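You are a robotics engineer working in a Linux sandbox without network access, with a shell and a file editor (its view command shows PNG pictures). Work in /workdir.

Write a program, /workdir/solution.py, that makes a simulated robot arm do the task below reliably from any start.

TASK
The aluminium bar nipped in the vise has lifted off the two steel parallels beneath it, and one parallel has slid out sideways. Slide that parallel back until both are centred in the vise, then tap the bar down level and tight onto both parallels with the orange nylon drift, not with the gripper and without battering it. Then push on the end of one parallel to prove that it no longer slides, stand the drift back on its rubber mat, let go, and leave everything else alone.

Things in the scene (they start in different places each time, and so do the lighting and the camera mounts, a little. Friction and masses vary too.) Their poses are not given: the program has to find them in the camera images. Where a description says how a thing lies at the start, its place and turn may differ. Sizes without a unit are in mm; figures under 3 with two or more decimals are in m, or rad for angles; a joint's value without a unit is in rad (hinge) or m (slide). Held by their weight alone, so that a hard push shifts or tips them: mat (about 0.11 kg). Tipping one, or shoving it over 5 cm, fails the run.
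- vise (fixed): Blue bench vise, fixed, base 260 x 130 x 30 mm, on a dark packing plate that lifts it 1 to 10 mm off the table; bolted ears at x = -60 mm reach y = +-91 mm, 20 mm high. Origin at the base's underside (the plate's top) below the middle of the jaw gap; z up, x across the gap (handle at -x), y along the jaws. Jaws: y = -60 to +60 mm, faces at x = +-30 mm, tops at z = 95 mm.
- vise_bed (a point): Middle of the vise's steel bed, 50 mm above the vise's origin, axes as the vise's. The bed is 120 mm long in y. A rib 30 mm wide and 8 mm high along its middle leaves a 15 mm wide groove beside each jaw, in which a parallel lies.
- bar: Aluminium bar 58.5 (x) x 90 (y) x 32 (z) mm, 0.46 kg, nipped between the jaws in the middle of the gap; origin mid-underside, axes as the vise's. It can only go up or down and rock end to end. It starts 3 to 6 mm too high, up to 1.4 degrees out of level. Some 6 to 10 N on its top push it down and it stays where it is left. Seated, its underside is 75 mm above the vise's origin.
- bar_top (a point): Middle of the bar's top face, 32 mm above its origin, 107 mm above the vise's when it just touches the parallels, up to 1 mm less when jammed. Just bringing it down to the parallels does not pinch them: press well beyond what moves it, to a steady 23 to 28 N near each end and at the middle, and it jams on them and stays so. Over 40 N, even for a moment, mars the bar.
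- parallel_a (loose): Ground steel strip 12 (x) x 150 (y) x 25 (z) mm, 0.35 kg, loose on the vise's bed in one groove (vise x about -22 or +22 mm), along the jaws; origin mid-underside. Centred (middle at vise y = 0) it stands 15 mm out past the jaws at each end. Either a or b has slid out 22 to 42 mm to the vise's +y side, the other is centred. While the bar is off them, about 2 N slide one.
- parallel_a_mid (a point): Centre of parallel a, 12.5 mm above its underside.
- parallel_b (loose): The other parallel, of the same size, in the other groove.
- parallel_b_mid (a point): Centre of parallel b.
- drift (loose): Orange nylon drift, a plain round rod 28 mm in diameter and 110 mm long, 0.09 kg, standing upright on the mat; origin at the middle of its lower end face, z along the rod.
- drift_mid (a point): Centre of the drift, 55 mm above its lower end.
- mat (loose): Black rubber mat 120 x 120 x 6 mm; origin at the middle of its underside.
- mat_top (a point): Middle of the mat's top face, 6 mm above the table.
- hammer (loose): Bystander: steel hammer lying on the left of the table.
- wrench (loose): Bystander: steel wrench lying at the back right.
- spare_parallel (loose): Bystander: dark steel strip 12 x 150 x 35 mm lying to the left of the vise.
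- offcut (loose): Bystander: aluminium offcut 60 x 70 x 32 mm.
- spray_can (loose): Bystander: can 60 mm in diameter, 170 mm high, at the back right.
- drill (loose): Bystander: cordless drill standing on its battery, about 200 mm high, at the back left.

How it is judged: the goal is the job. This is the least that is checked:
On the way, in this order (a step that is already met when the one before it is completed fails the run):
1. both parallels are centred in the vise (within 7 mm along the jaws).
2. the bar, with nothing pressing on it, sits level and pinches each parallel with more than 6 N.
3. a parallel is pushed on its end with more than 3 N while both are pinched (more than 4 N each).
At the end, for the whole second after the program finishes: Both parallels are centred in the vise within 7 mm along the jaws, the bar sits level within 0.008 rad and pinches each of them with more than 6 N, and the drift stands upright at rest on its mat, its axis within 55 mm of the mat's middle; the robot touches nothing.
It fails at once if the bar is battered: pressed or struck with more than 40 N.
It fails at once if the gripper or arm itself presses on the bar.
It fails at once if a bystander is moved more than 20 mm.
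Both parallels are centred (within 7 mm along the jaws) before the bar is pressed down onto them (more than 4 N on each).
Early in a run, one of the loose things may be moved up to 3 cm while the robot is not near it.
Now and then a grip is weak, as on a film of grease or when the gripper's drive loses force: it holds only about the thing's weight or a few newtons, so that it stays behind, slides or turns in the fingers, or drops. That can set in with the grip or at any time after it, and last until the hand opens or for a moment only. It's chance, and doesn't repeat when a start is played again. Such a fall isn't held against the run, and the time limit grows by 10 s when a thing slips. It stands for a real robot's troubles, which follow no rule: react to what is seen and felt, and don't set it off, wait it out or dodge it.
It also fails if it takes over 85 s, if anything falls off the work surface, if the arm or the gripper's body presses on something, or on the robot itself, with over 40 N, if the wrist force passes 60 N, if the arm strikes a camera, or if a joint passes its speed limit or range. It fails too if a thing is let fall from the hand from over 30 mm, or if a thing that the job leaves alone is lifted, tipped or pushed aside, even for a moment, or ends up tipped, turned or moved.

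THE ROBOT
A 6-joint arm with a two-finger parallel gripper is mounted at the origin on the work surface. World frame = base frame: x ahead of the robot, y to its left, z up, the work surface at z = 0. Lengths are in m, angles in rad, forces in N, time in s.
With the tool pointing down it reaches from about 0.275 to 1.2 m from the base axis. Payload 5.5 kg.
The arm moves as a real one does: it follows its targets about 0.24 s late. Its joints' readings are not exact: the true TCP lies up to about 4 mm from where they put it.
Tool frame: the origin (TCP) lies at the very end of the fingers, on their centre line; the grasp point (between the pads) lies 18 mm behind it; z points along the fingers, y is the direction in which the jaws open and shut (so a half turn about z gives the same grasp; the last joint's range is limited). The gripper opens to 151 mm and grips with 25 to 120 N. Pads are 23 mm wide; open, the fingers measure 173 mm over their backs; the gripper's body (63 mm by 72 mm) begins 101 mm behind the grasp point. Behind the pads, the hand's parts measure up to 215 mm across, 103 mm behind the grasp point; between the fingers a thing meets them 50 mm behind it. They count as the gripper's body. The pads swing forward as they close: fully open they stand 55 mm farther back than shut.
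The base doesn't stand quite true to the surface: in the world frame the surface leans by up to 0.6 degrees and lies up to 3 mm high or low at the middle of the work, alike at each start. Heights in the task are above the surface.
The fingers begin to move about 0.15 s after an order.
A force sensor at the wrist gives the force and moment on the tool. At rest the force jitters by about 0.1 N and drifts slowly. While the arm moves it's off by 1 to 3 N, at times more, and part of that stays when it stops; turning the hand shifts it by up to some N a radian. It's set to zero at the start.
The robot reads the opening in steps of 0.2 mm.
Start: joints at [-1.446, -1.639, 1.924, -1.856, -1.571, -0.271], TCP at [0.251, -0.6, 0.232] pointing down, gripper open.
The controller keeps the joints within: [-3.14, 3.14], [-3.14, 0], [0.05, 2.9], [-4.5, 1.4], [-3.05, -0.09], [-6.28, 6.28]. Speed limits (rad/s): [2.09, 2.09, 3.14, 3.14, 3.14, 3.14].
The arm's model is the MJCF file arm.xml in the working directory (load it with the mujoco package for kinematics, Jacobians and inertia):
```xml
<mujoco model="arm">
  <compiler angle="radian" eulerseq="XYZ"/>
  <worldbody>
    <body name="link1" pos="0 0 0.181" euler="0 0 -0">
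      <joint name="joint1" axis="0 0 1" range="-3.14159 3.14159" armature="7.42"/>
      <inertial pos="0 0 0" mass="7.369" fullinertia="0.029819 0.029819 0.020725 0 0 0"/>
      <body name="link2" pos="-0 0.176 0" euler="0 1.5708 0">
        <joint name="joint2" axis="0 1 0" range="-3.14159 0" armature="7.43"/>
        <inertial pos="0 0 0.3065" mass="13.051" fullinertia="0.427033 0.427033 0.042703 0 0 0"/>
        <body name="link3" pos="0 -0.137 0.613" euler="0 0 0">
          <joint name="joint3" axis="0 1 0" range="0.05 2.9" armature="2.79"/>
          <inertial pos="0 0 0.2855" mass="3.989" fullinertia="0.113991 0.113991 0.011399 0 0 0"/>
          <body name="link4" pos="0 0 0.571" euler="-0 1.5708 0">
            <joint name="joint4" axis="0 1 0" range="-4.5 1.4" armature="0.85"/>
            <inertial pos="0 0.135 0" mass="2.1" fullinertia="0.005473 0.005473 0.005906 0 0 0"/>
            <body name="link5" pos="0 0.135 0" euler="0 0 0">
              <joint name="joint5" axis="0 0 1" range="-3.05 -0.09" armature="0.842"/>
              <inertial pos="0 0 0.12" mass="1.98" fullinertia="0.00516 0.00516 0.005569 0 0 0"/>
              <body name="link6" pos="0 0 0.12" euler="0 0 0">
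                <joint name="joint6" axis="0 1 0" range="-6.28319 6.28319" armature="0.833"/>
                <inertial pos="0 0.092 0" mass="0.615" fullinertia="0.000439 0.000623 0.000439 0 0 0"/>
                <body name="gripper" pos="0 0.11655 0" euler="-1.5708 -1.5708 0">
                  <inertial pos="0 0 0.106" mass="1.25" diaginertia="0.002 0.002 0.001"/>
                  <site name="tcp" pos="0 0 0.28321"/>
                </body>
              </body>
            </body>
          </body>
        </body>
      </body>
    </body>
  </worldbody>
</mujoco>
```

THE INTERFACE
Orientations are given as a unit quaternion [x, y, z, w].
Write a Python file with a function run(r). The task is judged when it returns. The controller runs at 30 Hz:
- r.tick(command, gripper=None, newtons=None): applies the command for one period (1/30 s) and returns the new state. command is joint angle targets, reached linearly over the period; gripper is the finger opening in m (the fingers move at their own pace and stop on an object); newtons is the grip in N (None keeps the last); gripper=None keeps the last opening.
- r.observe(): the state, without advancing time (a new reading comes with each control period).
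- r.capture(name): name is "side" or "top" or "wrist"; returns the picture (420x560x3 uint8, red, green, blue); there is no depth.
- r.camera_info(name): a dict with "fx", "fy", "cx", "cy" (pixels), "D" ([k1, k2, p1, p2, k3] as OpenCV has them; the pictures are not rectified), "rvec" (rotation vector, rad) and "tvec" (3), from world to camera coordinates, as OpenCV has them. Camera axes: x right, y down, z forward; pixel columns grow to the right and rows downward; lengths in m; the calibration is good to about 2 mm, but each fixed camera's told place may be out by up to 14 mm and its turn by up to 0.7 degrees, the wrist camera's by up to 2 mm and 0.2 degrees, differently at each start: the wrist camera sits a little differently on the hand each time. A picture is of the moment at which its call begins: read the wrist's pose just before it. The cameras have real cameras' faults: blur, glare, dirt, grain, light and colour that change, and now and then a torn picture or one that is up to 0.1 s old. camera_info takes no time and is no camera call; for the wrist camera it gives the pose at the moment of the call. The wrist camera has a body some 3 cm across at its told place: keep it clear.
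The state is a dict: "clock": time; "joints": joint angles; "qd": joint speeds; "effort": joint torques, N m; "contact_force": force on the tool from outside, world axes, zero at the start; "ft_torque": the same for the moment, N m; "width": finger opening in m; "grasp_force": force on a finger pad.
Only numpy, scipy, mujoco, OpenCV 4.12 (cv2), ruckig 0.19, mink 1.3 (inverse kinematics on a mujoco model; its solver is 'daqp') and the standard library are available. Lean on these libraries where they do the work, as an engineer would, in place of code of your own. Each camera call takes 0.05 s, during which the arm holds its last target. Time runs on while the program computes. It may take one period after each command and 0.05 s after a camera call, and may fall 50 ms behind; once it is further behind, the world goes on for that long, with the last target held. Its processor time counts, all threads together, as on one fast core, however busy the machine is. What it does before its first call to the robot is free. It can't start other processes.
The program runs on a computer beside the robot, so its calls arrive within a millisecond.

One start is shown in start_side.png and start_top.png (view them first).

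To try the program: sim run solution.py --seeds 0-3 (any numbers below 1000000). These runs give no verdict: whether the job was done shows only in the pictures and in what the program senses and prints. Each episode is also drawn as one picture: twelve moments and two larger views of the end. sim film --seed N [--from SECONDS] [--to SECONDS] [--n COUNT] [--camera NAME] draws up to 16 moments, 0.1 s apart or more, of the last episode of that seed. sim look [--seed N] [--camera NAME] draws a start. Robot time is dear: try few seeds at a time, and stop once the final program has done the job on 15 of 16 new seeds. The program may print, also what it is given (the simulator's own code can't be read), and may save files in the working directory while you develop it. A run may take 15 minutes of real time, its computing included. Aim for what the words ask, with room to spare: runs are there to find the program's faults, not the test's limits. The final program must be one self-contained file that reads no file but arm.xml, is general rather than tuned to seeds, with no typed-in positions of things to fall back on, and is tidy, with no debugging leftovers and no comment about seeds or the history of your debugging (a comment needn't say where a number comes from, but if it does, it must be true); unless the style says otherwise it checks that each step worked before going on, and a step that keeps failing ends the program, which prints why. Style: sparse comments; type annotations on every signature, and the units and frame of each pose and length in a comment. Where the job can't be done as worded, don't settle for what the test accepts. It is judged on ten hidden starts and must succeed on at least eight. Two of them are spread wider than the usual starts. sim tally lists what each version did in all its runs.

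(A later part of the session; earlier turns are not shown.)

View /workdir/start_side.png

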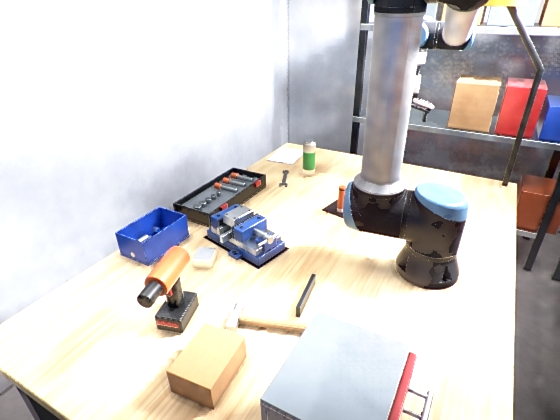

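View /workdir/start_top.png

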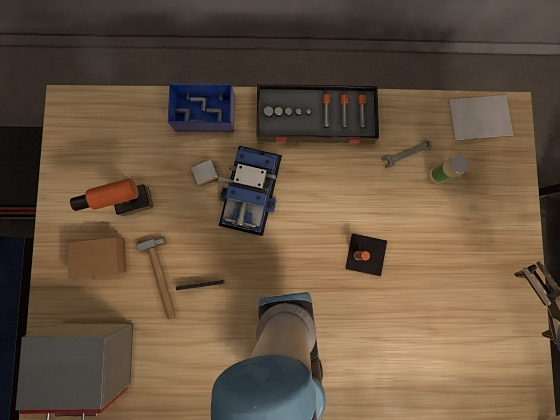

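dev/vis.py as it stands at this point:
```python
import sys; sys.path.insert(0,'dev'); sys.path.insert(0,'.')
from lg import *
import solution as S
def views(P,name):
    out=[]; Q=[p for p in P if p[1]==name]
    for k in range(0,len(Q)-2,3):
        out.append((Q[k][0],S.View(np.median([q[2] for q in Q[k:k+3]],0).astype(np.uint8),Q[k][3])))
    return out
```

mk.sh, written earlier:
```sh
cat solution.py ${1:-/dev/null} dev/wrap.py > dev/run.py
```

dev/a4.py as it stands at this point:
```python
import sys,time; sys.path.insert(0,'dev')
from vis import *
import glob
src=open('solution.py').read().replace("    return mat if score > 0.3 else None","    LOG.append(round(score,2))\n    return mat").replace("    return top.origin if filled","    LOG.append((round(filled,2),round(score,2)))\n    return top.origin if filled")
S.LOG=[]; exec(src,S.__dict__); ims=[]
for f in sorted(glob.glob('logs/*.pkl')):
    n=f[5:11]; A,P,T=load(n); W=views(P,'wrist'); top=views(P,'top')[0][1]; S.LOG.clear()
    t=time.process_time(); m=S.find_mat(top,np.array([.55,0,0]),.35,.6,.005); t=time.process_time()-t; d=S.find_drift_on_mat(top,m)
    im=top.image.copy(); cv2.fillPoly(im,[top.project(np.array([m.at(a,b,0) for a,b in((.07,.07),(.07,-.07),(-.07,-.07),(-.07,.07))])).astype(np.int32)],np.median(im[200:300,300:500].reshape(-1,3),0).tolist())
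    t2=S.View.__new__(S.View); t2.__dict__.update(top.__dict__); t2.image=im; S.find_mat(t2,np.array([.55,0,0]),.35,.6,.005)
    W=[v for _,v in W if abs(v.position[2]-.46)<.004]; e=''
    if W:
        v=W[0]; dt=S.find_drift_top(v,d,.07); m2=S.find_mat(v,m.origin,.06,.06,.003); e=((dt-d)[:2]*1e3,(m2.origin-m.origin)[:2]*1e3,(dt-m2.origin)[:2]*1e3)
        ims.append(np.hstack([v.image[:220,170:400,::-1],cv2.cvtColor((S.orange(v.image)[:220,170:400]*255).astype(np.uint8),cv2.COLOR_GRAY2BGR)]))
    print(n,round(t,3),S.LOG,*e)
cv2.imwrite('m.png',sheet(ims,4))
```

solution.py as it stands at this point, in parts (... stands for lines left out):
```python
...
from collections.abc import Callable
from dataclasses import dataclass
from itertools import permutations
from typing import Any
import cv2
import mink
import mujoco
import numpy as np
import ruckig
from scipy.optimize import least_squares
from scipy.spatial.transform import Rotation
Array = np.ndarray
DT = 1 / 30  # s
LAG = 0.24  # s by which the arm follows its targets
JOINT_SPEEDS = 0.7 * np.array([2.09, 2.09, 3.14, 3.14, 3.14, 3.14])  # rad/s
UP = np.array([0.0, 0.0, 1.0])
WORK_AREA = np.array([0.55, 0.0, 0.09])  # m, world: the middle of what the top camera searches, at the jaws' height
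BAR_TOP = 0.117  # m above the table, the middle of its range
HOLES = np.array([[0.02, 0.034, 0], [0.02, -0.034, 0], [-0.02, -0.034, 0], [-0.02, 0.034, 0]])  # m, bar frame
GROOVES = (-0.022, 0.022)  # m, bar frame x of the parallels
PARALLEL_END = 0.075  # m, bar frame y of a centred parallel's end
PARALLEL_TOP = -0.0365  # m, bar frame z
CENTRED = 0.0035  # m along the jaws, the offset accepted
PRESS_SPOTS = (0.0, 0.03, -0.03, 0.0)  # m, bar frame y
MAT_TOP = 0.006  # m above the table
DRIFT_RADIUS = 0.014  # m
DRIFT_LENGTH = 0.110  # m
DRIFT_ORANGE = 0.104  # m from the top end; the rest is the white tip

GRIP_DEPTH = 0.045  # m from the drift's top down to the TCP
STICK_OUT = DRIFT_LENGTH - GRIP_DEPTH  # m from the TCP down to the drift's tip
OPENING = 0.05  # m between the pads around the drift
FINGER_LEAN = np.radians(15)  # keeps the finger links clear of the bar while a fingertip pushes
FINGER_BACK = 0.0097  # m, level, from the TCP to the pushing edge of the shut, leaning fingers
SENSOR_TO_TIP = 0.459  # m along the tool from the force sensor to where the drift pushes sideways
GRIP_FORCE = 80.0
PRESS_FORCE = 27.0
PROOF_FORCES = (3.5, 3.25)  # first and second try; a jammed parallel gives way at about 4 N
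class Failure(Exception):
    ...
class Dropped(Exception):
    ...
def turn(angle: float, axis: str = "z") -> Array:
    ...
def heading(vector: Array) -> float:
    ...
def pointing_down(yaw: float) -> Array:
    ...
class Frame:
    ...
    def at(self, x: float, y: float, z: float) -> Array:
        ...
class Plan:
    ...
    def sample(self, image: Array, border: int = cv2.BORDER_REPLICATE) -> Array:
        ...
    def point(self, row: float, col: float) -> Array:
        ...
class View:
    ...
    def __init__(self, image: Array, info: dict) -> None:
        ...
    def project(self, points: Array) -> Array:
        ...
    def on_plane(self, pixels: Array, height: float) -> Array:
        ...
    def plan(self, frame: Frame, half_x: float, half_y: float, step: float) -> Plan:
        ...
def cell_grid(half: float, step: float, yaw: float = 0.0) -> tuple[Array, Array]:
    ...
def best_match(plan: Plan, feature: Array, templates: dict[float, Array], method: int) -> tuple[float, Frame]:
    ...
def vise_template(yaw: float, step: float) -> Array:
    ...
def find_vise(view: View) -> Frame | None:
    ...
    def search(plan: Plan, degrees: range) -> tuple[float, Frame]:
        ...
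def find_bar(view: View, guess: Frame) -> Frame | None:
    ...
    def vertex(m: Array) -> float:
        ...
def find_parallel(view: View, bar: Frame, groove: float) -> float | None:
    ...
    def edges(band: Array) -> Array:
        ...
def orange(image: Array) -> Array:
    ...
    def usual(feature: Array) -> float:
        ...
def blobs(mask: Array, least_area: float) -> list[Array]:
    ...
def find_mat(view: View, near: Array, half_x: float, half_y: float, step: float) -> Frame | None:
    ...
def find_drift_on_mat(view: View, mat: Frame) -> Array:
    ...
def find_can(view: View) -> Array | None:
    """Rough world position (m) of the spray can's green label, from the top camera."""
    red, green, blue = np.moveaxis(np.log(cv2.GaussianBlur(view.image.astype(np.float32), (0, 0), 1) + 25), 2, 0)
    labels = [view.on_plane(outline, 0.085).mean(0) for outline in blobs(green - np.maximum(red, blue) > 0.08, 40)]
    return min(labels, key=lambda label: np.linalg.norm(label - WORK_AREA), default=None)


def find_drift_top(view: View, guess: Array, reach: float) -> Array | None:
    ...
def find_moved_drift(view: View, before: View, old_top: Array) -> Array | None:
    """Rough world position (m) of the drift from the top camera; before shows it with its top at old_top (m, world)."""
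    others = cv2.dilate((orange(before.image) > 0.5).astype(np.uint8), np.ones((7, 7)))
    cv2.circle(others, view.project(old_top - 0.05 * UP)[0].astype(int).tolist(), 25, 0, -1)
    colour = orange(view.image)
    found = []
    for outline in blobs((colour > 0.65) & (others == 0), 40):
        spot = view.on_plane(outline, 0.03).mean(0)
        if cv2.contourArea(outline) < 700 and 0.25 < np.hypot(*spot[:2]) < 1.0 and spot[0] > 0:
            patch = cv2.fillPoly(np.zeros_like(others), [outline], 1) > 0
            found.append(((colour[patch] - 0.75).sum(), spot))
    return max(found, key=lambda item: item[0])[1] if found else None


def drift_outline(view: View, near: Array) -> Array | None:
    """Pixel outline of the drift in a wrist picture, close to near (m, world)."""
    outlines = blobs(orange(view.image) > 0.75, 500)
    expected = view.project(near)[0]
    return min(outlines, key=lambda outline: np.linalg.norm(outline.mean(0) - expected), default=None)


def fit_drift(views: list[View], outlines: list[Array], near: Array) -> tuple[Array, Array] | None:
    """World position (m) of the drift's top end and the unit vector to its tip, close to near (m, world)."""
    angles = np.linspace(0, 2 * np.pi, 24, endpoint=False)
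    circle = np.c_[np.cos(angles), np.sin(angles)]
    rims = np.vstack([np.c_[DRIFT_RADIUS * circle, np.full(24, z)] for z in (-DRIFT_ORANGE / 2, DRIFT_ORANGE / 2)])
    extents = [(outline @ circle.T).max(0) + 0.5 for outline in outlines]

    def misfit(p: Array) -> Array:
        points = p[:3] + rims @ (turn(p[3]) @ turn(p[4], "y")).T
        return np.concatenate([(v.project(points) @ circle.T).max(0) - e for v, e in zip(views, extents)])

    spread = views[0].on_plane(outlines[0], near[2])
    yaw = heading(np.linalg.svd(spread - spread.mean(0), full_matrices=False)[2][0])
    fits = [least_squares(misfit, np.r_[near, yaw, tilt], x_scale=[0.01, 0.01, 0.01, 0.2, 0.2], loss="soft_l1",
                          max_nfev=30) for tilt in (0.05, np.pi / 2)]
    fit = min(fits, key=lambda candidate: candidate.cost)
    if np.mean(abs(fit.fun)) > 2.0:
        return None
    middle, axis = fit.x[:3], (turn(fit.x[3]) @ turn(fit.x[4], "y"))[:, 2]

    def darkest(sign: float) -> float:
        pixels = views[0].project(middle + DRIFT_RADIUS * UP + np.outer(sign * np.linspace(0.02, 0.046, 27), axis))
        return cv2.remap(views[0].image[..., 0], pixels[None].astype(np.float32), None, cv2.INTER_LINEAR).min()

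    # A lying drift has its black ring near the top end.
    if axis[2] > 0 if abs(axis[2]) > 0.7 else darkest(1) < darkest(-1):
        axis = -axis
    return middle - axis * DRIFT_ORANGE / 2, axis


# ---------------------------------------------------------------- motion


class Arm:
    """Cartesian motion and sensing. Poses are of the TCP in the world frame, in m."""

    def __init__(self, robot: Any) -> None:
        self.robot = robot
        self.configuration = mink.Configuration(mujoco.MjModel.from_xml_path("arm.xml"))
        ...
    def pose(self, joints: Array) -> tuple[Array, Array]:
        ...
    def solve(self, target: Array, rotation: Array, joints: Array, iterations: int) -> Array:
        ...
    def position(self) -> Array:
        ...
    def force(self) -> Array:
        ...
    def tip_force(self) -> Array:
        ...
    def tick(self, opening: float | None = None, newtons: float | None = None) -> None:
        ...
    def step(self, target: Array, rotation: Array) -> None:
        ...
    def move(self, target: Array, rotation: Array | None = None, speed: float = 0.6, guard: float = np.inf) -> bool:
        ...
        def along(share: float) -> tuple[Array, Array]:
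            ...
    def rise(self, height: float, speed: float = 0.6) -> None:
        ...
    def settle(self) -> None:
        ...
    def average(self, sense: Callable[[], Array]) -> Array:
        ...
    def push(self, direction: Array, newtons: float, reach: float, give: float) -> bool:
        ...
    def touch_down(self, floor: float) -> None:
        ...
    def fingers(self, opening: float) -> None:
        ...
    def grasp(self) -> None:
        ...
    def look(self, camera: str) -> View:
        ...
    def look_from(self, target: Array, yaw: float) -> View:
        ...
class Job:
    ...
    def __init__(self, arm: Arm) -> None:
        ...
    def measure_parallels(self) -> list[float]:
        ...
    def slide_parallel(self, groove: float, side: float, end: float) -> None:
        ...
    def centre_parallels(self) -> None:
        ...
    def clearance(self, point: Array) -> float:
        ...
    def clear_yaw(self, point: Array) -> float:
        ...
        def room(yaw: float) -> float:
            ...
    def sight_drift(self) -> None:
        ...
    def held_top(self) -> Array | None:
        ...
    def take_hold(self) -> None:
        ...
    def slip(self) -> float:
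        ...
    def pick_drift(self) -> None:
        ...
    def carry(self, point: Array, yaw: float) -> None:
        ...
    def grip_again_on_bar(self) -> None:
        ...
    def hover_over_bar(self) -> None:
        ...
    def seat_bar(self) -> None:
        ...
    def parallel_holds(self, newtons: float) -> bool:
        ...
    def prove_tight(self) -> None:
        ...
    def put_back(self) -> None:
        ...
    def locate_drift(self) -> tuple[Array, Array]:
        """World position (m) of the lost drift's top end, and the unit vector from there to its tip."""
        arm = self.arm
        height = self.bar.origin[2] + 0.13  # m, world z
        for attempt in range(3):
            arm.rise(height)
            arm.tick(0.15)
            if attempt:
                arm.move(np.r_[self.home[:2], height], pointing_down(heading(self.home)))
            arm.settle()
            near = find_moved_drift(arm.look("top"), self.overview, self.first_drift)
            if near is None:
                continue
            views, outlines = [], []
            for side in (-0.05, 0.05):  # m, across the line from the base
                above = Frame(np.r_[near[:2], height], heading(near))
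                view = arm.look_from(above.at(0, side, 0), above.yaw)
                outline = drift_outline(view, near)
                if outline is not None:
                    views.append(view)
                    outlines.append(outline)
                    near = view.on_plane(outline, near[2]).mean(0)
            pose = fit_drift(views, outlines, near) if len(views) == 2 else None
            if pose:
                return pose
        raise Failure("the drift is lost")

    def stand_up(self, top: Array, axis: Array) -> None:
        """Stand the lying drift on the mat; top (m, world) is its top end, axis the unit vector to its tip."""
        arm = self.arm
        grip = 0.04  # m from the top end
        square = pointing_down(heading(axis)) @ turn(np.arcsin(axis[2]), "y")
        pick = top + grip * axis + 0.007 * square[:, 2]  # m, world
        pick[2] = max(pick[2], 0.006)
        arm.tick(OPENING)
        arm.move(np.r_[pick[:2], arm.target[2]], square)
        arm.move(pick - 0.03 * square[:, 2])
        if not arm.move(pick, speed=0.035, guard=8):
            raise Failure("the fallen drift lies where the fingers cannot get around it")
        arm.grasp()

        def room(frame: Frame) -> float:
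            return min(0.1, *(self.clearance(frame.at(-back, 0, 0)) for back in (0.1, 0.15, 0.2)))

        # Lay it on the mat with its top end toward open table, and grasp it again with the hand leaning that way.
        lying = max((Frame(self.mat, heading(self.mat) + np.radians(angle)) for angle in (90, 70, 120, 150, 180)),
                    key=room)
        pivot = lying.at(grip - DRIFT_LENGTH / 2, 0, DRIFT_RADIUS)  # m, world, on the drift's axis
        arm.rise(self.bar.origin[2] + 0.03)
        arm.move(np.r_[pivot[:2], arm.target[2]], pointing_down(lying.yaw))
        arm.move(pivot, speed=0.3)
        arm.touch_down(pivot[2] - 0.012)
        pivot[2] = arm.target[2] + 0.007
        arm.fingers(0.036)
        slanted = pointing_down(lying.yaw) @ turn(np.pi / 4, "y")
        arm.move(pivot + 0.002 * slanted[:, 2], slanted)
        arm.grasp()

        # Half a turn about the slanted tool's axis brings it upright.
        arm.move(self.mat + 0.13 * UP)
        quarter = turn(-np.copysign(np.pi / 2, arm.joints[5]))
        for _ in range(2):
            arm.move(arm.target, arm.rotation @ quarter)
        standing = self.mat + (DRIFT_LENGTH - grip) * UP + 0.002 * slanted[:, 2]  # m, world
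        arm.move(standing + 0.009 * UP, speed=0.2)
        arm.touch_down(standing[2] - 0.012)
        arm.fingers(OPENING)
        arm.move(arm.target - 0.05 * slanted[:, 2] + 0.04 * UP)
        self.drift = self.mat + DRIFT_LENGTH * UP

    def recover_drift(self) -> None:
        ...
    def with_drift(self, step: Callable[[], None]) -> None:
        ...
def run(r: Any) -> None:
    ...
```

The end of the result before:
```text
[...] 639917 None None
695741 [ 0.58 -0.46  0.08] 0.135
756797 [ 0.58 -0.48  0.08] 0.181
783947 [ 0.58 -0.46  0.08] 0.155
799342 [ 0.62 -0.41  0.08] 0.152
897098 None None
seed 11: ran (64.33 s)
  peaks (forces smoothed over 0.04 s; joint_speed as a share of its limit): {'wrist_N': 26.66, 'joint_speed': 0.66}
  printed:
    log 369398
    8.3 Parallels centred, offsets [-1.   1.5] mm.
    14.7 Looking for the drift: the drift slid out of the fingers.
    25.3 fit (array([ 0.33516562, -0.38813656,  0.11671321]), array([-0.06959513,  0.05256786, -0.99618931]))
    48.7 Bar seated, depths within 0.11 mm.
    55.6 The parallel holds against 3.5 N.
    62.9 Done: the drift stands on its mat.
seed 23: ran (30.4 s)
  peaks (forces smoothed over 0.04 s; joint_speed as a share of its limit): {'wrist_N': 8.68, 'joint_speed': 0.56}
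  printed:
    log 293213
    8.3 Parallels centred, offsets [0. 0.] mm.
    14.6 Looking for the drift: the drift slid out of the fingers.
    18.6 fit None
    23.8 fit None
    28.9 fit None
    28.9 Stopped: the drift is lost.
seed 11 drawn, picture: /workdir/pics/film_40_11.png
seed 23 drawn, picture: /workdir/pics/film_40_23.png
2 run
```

```bash
cd /workdir; python - <<'E'
import sys; sys.path.insert(0,'dev')
from vis import *
ims=[]
for n in ('369398','293213'):
    A,P,T=load(n); V=sorted([x for k in ('top','wrist') for x in views(P,k) if 14.6<x[0]<25.4],key=lambda x:x[0])[:7 if n[0]=='3' else 5]
    for t,v in V:
        im=v.image[...,::-1].copy(); cv2.drawContours(im,[o[:,None] for o in S.blobs(S.orange(v.image)>.75,40)],-1,(0,255,0)); cv2.putText(im,'%.1f'%t,(5,15),0,.5,(0,0,255)); ims.append(im)
cv2.imwrite('m.png',sheet(ims))
E
```

View /workdir/m.png

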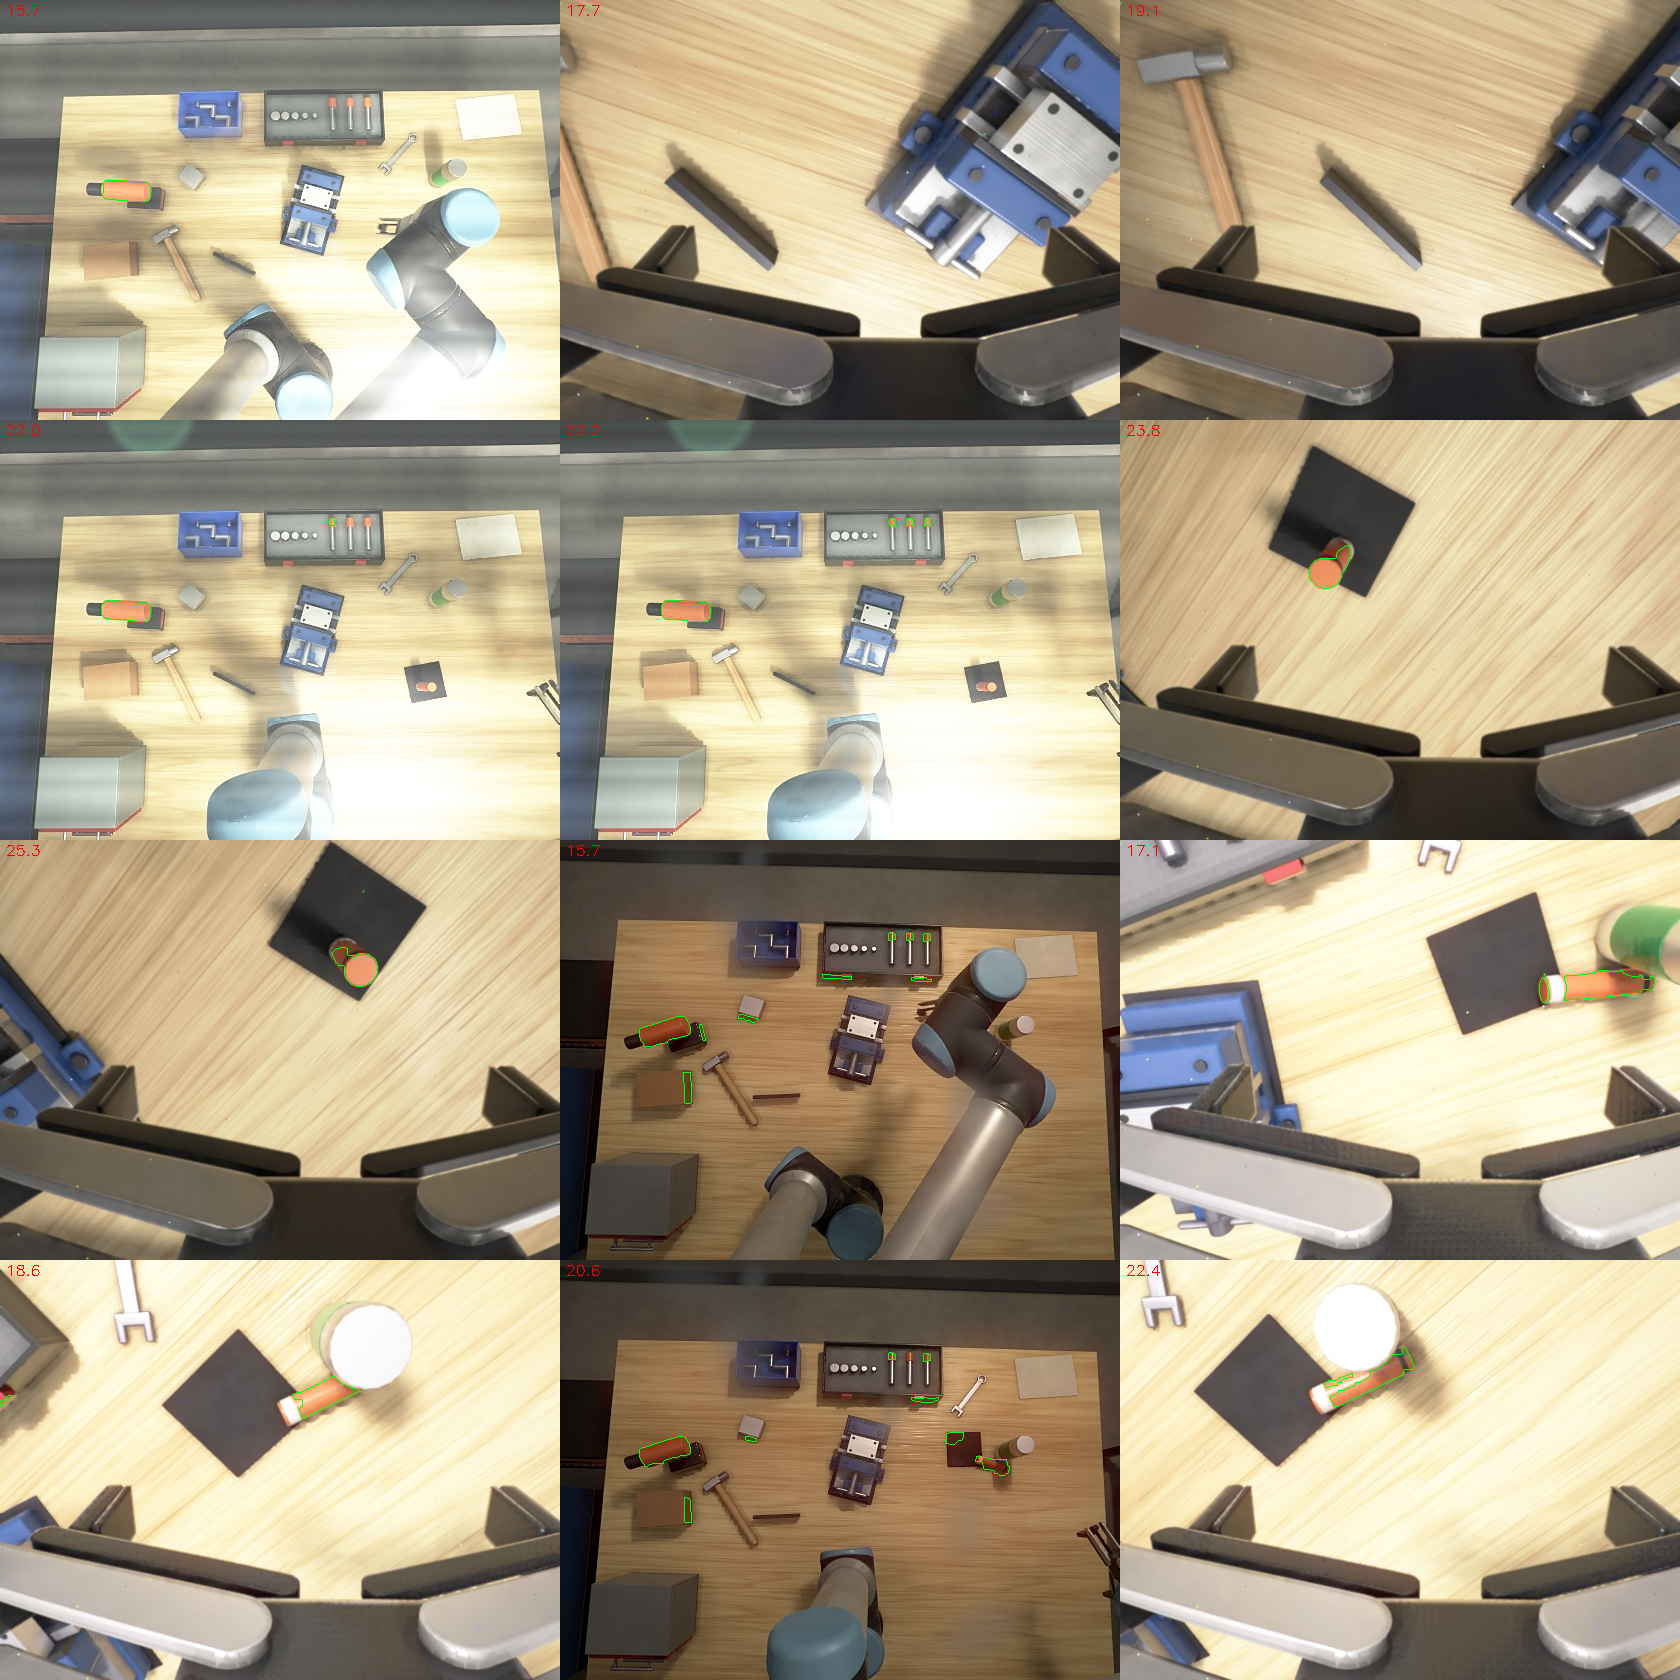

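```bash
cd /workdir; python - <<'E'
s=open('solution.py').read()
def rep(a,b):
    global s
    assert s.count(a)==1,(s.count(a),a); s=s.replace(a,b)
def between(a,b,new):
    global s
    i=s.index(a); j=s.index(b,i); s=s[:i]+new+s[j:]
rep("DRIFT_ORANGE = 0.104","DRIFT_ORANGE = 0.098")
between('    labels = [view.on_plane','    return min(labels','''    greenness, yellowness = green - red, green - blue
    table = yellowness > np.percentile(yellowness[::4, ::4], 65)
    label = (greenness > np.median(greenness[table]) + 0.2) & (yellowness > 0.5 * np.median(yellowness[table]))
    labels = [view.on_plane(outline, 0.085).mean(0) for outline in blobs(label, 40)]
''')
rep("key=lambda label: np.linalg.norm(label - WORK_AREA)","key=lambda spot: np.linalg.norm(spot - WORK_AREA)")
between('    outlines = blobs(orange(view.image) > 0.75','def fit_drift','''    colour = orange(view.image)
    colour[235:] = 0  # the open hand
    expected = view.project(near)[0]
    outlines = [outline for outline in blobs(colour > 0.7, 450) if cv2.contourArea(outline) < 6500]
    return min(outlines, key=lambda outline: np.linalg.norm(outline.mean(0) - expected), default=None)


''')
rep("np.mean(abs(fit.fun)) > 2.0","np.mean(abs(fit.fun)) > 4.0")
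between('''
    def darkest(''','''

# ---------------------------------------------------------------- motion''','''    if abs(axis[2]) > 0.9:
        top = middle + axis * np.sign(axis[2]) * DRIFT_ORANGE / 2
        on_table = abs(top[2] - DRIFT_LENGTH) < 0.018
        return np.r_[top[:2], DRIFT_LENGTH + MAT_TOP / 2 if on_table else top[2]], -UP

    def darkest(sign: float) -> float:
        ridge = middle + DRIFT_RADIUS * UP + np.outer(sign * np.linspace(0.025, 0.043, 19), axis)
        return sum(cv2.remap(view.image[..., 0], view.project(ridge)[None].astype(np.float32), None,
                             cv2.INTER_LINEAR).min().item() for view in views)

    # The black ring marks the top end. Two pictures give height poorly, so a low drift is taken to lie flat.
    if darkest(1) < darkest(-1):
        axis = -axis
    if middle[2] < 0.033:
        middle, axis = np.r_[middle[:2], DRIFT_RADIUS + MAT_TOP / 3], turn(heading(axis))[:, 0]
    return middle - axis * DRIFT_ORANGE / 2, axis
''')
between('''        for attempt in range(3):
            arm.rise(height)''','''            views, outlines = [], []''','''        arm.rise(height)
        arm.tick(0.15)
        for attempt in range(3):
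            near = np.r_[arm.target[:2], 0.03]  # m, world
            if attempt:
                arm.move(np.r_[self.home[:2], height], pointing_down(heading(self.home)))
                arm.settle()
                near = find_moved_drift(arm.look("top"), self.overview, self.first_drift)
                if near is None:
                    continue
''')
rep('''                if outline is not None:
                    views.append(view)
                    outlines.append(outline)
                    near = view.on_plane(outline, near[2]).mean(0)
''','''                if outline is None:
                    break
                views.append(view)
                outlines.append(outline)
                near = view.on_plane(outline, near[2]).mean(0)
''')
rep('''        if not arm.move(pick, speed=0.035, guard=8):
''','''        if not any(arm.move(pick + lift * UP, speed=0.03, guard=8) for lift in (0.0, 0.005)):
''')
open('solution.py','w').write(s)
E
python - <<'E'
import sys; sys.path.insert(0,'/workdir/dev')
import os; os.chdir('/workdir')
from vis import *
import glob
print([ (lambda c: None if c is None else c[:2].round(2).tolist())(S.find_can(views(load(f[5:11])[1],'top')[0][1])) for f in sorted(glob.glob('logs/*.pkl'))])
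for n,near,ts in (('369398',[.33,-.39,.03],(23,26)),('293213',[.55,-.44,.03],(17,19)),('293213',[.55,-.44,.03],(22,24))):
    V=[v for t,v in views(load(n)[1],'wrist') if ts[0]<t<ts[1]]; near=np.array(near); print(S.fit_drift(V,[S.drift_outline(v,near) for v in V],near))
E
sed -i 's/DROP_AT=3/DROP_AT=9/' dev/t4.py; sh dev/mk.sh dev/t4.py; sim run dev/run.py --seeds 7,12,29
```

```text
[[0.64, -0.43], [0.63, -0.45], [0.62, -0.52], [0.57, -0.45], [0.63, -0.48], [0.59, -0.45], [0.62, -0.45], [0.6, -0.46], None, [0.6, -0.46], None, [0.6, -0.44], [0.58, -0.49], [0.62, -0.49], None, [0.61, -0.49], [0.65, -0.45], [0.64, -0.4], [0.66, -0.49], [0.66, -0.42], [0.64, -0.44], [0.63, -0.49], [0.58, -0.46], [0.57, -0.45], [0.6, -0.39], [0.58, -0.46], [0.59, -0.48], [0.58, -0.46], [0.62, -0.41], [0.6, -0.48]]
(array([ 0.34, -0.39,  0.11]), array([-0., -0., -1.]))
(array([ 0.55, -0.46,  0.11]), array([-0., -0., -1.]))
None
seed 7: ran (48.2 s)
  peaks (forces smoothed over 0.04 s; joint_speed as a share of its limit): {'wrist_N': 21.6, 'joint_speed': 0.63}
  printed:
    log 592862
    8.5 Parallels centred, offsets [1.  0.5] mm.
    15.2 Looking for the drift: the drift slid out of the fingers.
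    18.3 fit None
    23.9 fit (array([ 0.61107568, -0.2278155 ,  0.016     ]), array([-0.25612409, -0.96664391, -0.        ]))
    28.7 Looking for the drift: the fingers missed the drift.
    33.0 fit (array([ 0.60776936, -0.22719021,  0.016     ]), array([-0.23417594, -0.97219423, -0.        ]))
    37.8 Looking for the drift: the fingers missed the drift.
    42.1 fit (array([ 0.60517852, -0.22681267,  0.016     ]), array([-0.22831895, -0.97358639, -0.        ]))
    46.9 Looking for the drift: the fingers missed the drift.
    46.9 Stopped: the drift keeps getting away.
seed 12: ran (50.53 s)
  peaks (forces smoothed over 0.04 s; joint_speed as a share of its limit): {'wrist_N': 30.7, 'joint_speed': 0.66}
  printed:
    log 639917
    8.5 Parallels centred, offsets [0.5 0.5] mm.
    15.2 Looking for the drift: the drift slid out of the fingers.
    18.1 fit None
    24.1 fit (array([ 0.45656176, -0.03206282,  0.016     ]), array([-0.70722299, -0.70699055, -0.        ]))
    29.3 Looking for the drift: the fingers missed the drift.
    34.0 fit (array([ 0.45852894, -0.03436075,  0.016     ]), array([-0.7369682 , -0.67592742, -0.        ]))
    39.2 Looking for the drift: the fingers missed the drift.
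    44.0 fit (array([ 0.45993113, -0.03597921,  0.016     ]), array([-0.75122885, -0.66004183, -0.        ]))
    49.2 Looking for the drift: the fingers missed the drift.
    49.2 Stopped: the drift keeps getting away.
seed 29: ran (41.42 s)
  peaks (forces smoothed over 0.04 s; joint_speed as a share of its limit): {'wrist_N': 28.32, 'joint_speed': 0.63}
  printed:
    log 271057
    8.5 Parallels centred, offsets [ 0.5 -1.5] mm.
    15.1 Looking for the drift: the drift slid out of the fingers.
    18.1 fit (array([0.50328204, 0.00096547, 0.016     ]), array([ 0.52865775, -0.84883508, -0.        ]))
    22.7 Looking for the drift: the fingers missed the drift.
    26.8 fit (array([0.5020455 , 0.00055432, 0.016     ]), array([ 0.54891957, -0.83587518, -0.        ]))
    31.4 Looking for the drift: the fingers missed the drift.
    35.5 fit (array([ 5.01042722e-01, -1.76935902e-04,  1.60000000e-02]), array([ 0.55804397, -0.82981138, -0.        ]))
    40.1 Looking for the drift: the fingers missed the drift.
    40.1 Stopped: the drift keeps getting away.
seed 7 drawn, picture: /workdir/pics/film_43_7.png
seed 12 drawn, picture: /workdir/pics/film_43_12.png
seed 29 drawn, picture: /workdir/pics/film_43_29.png
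3 run
```

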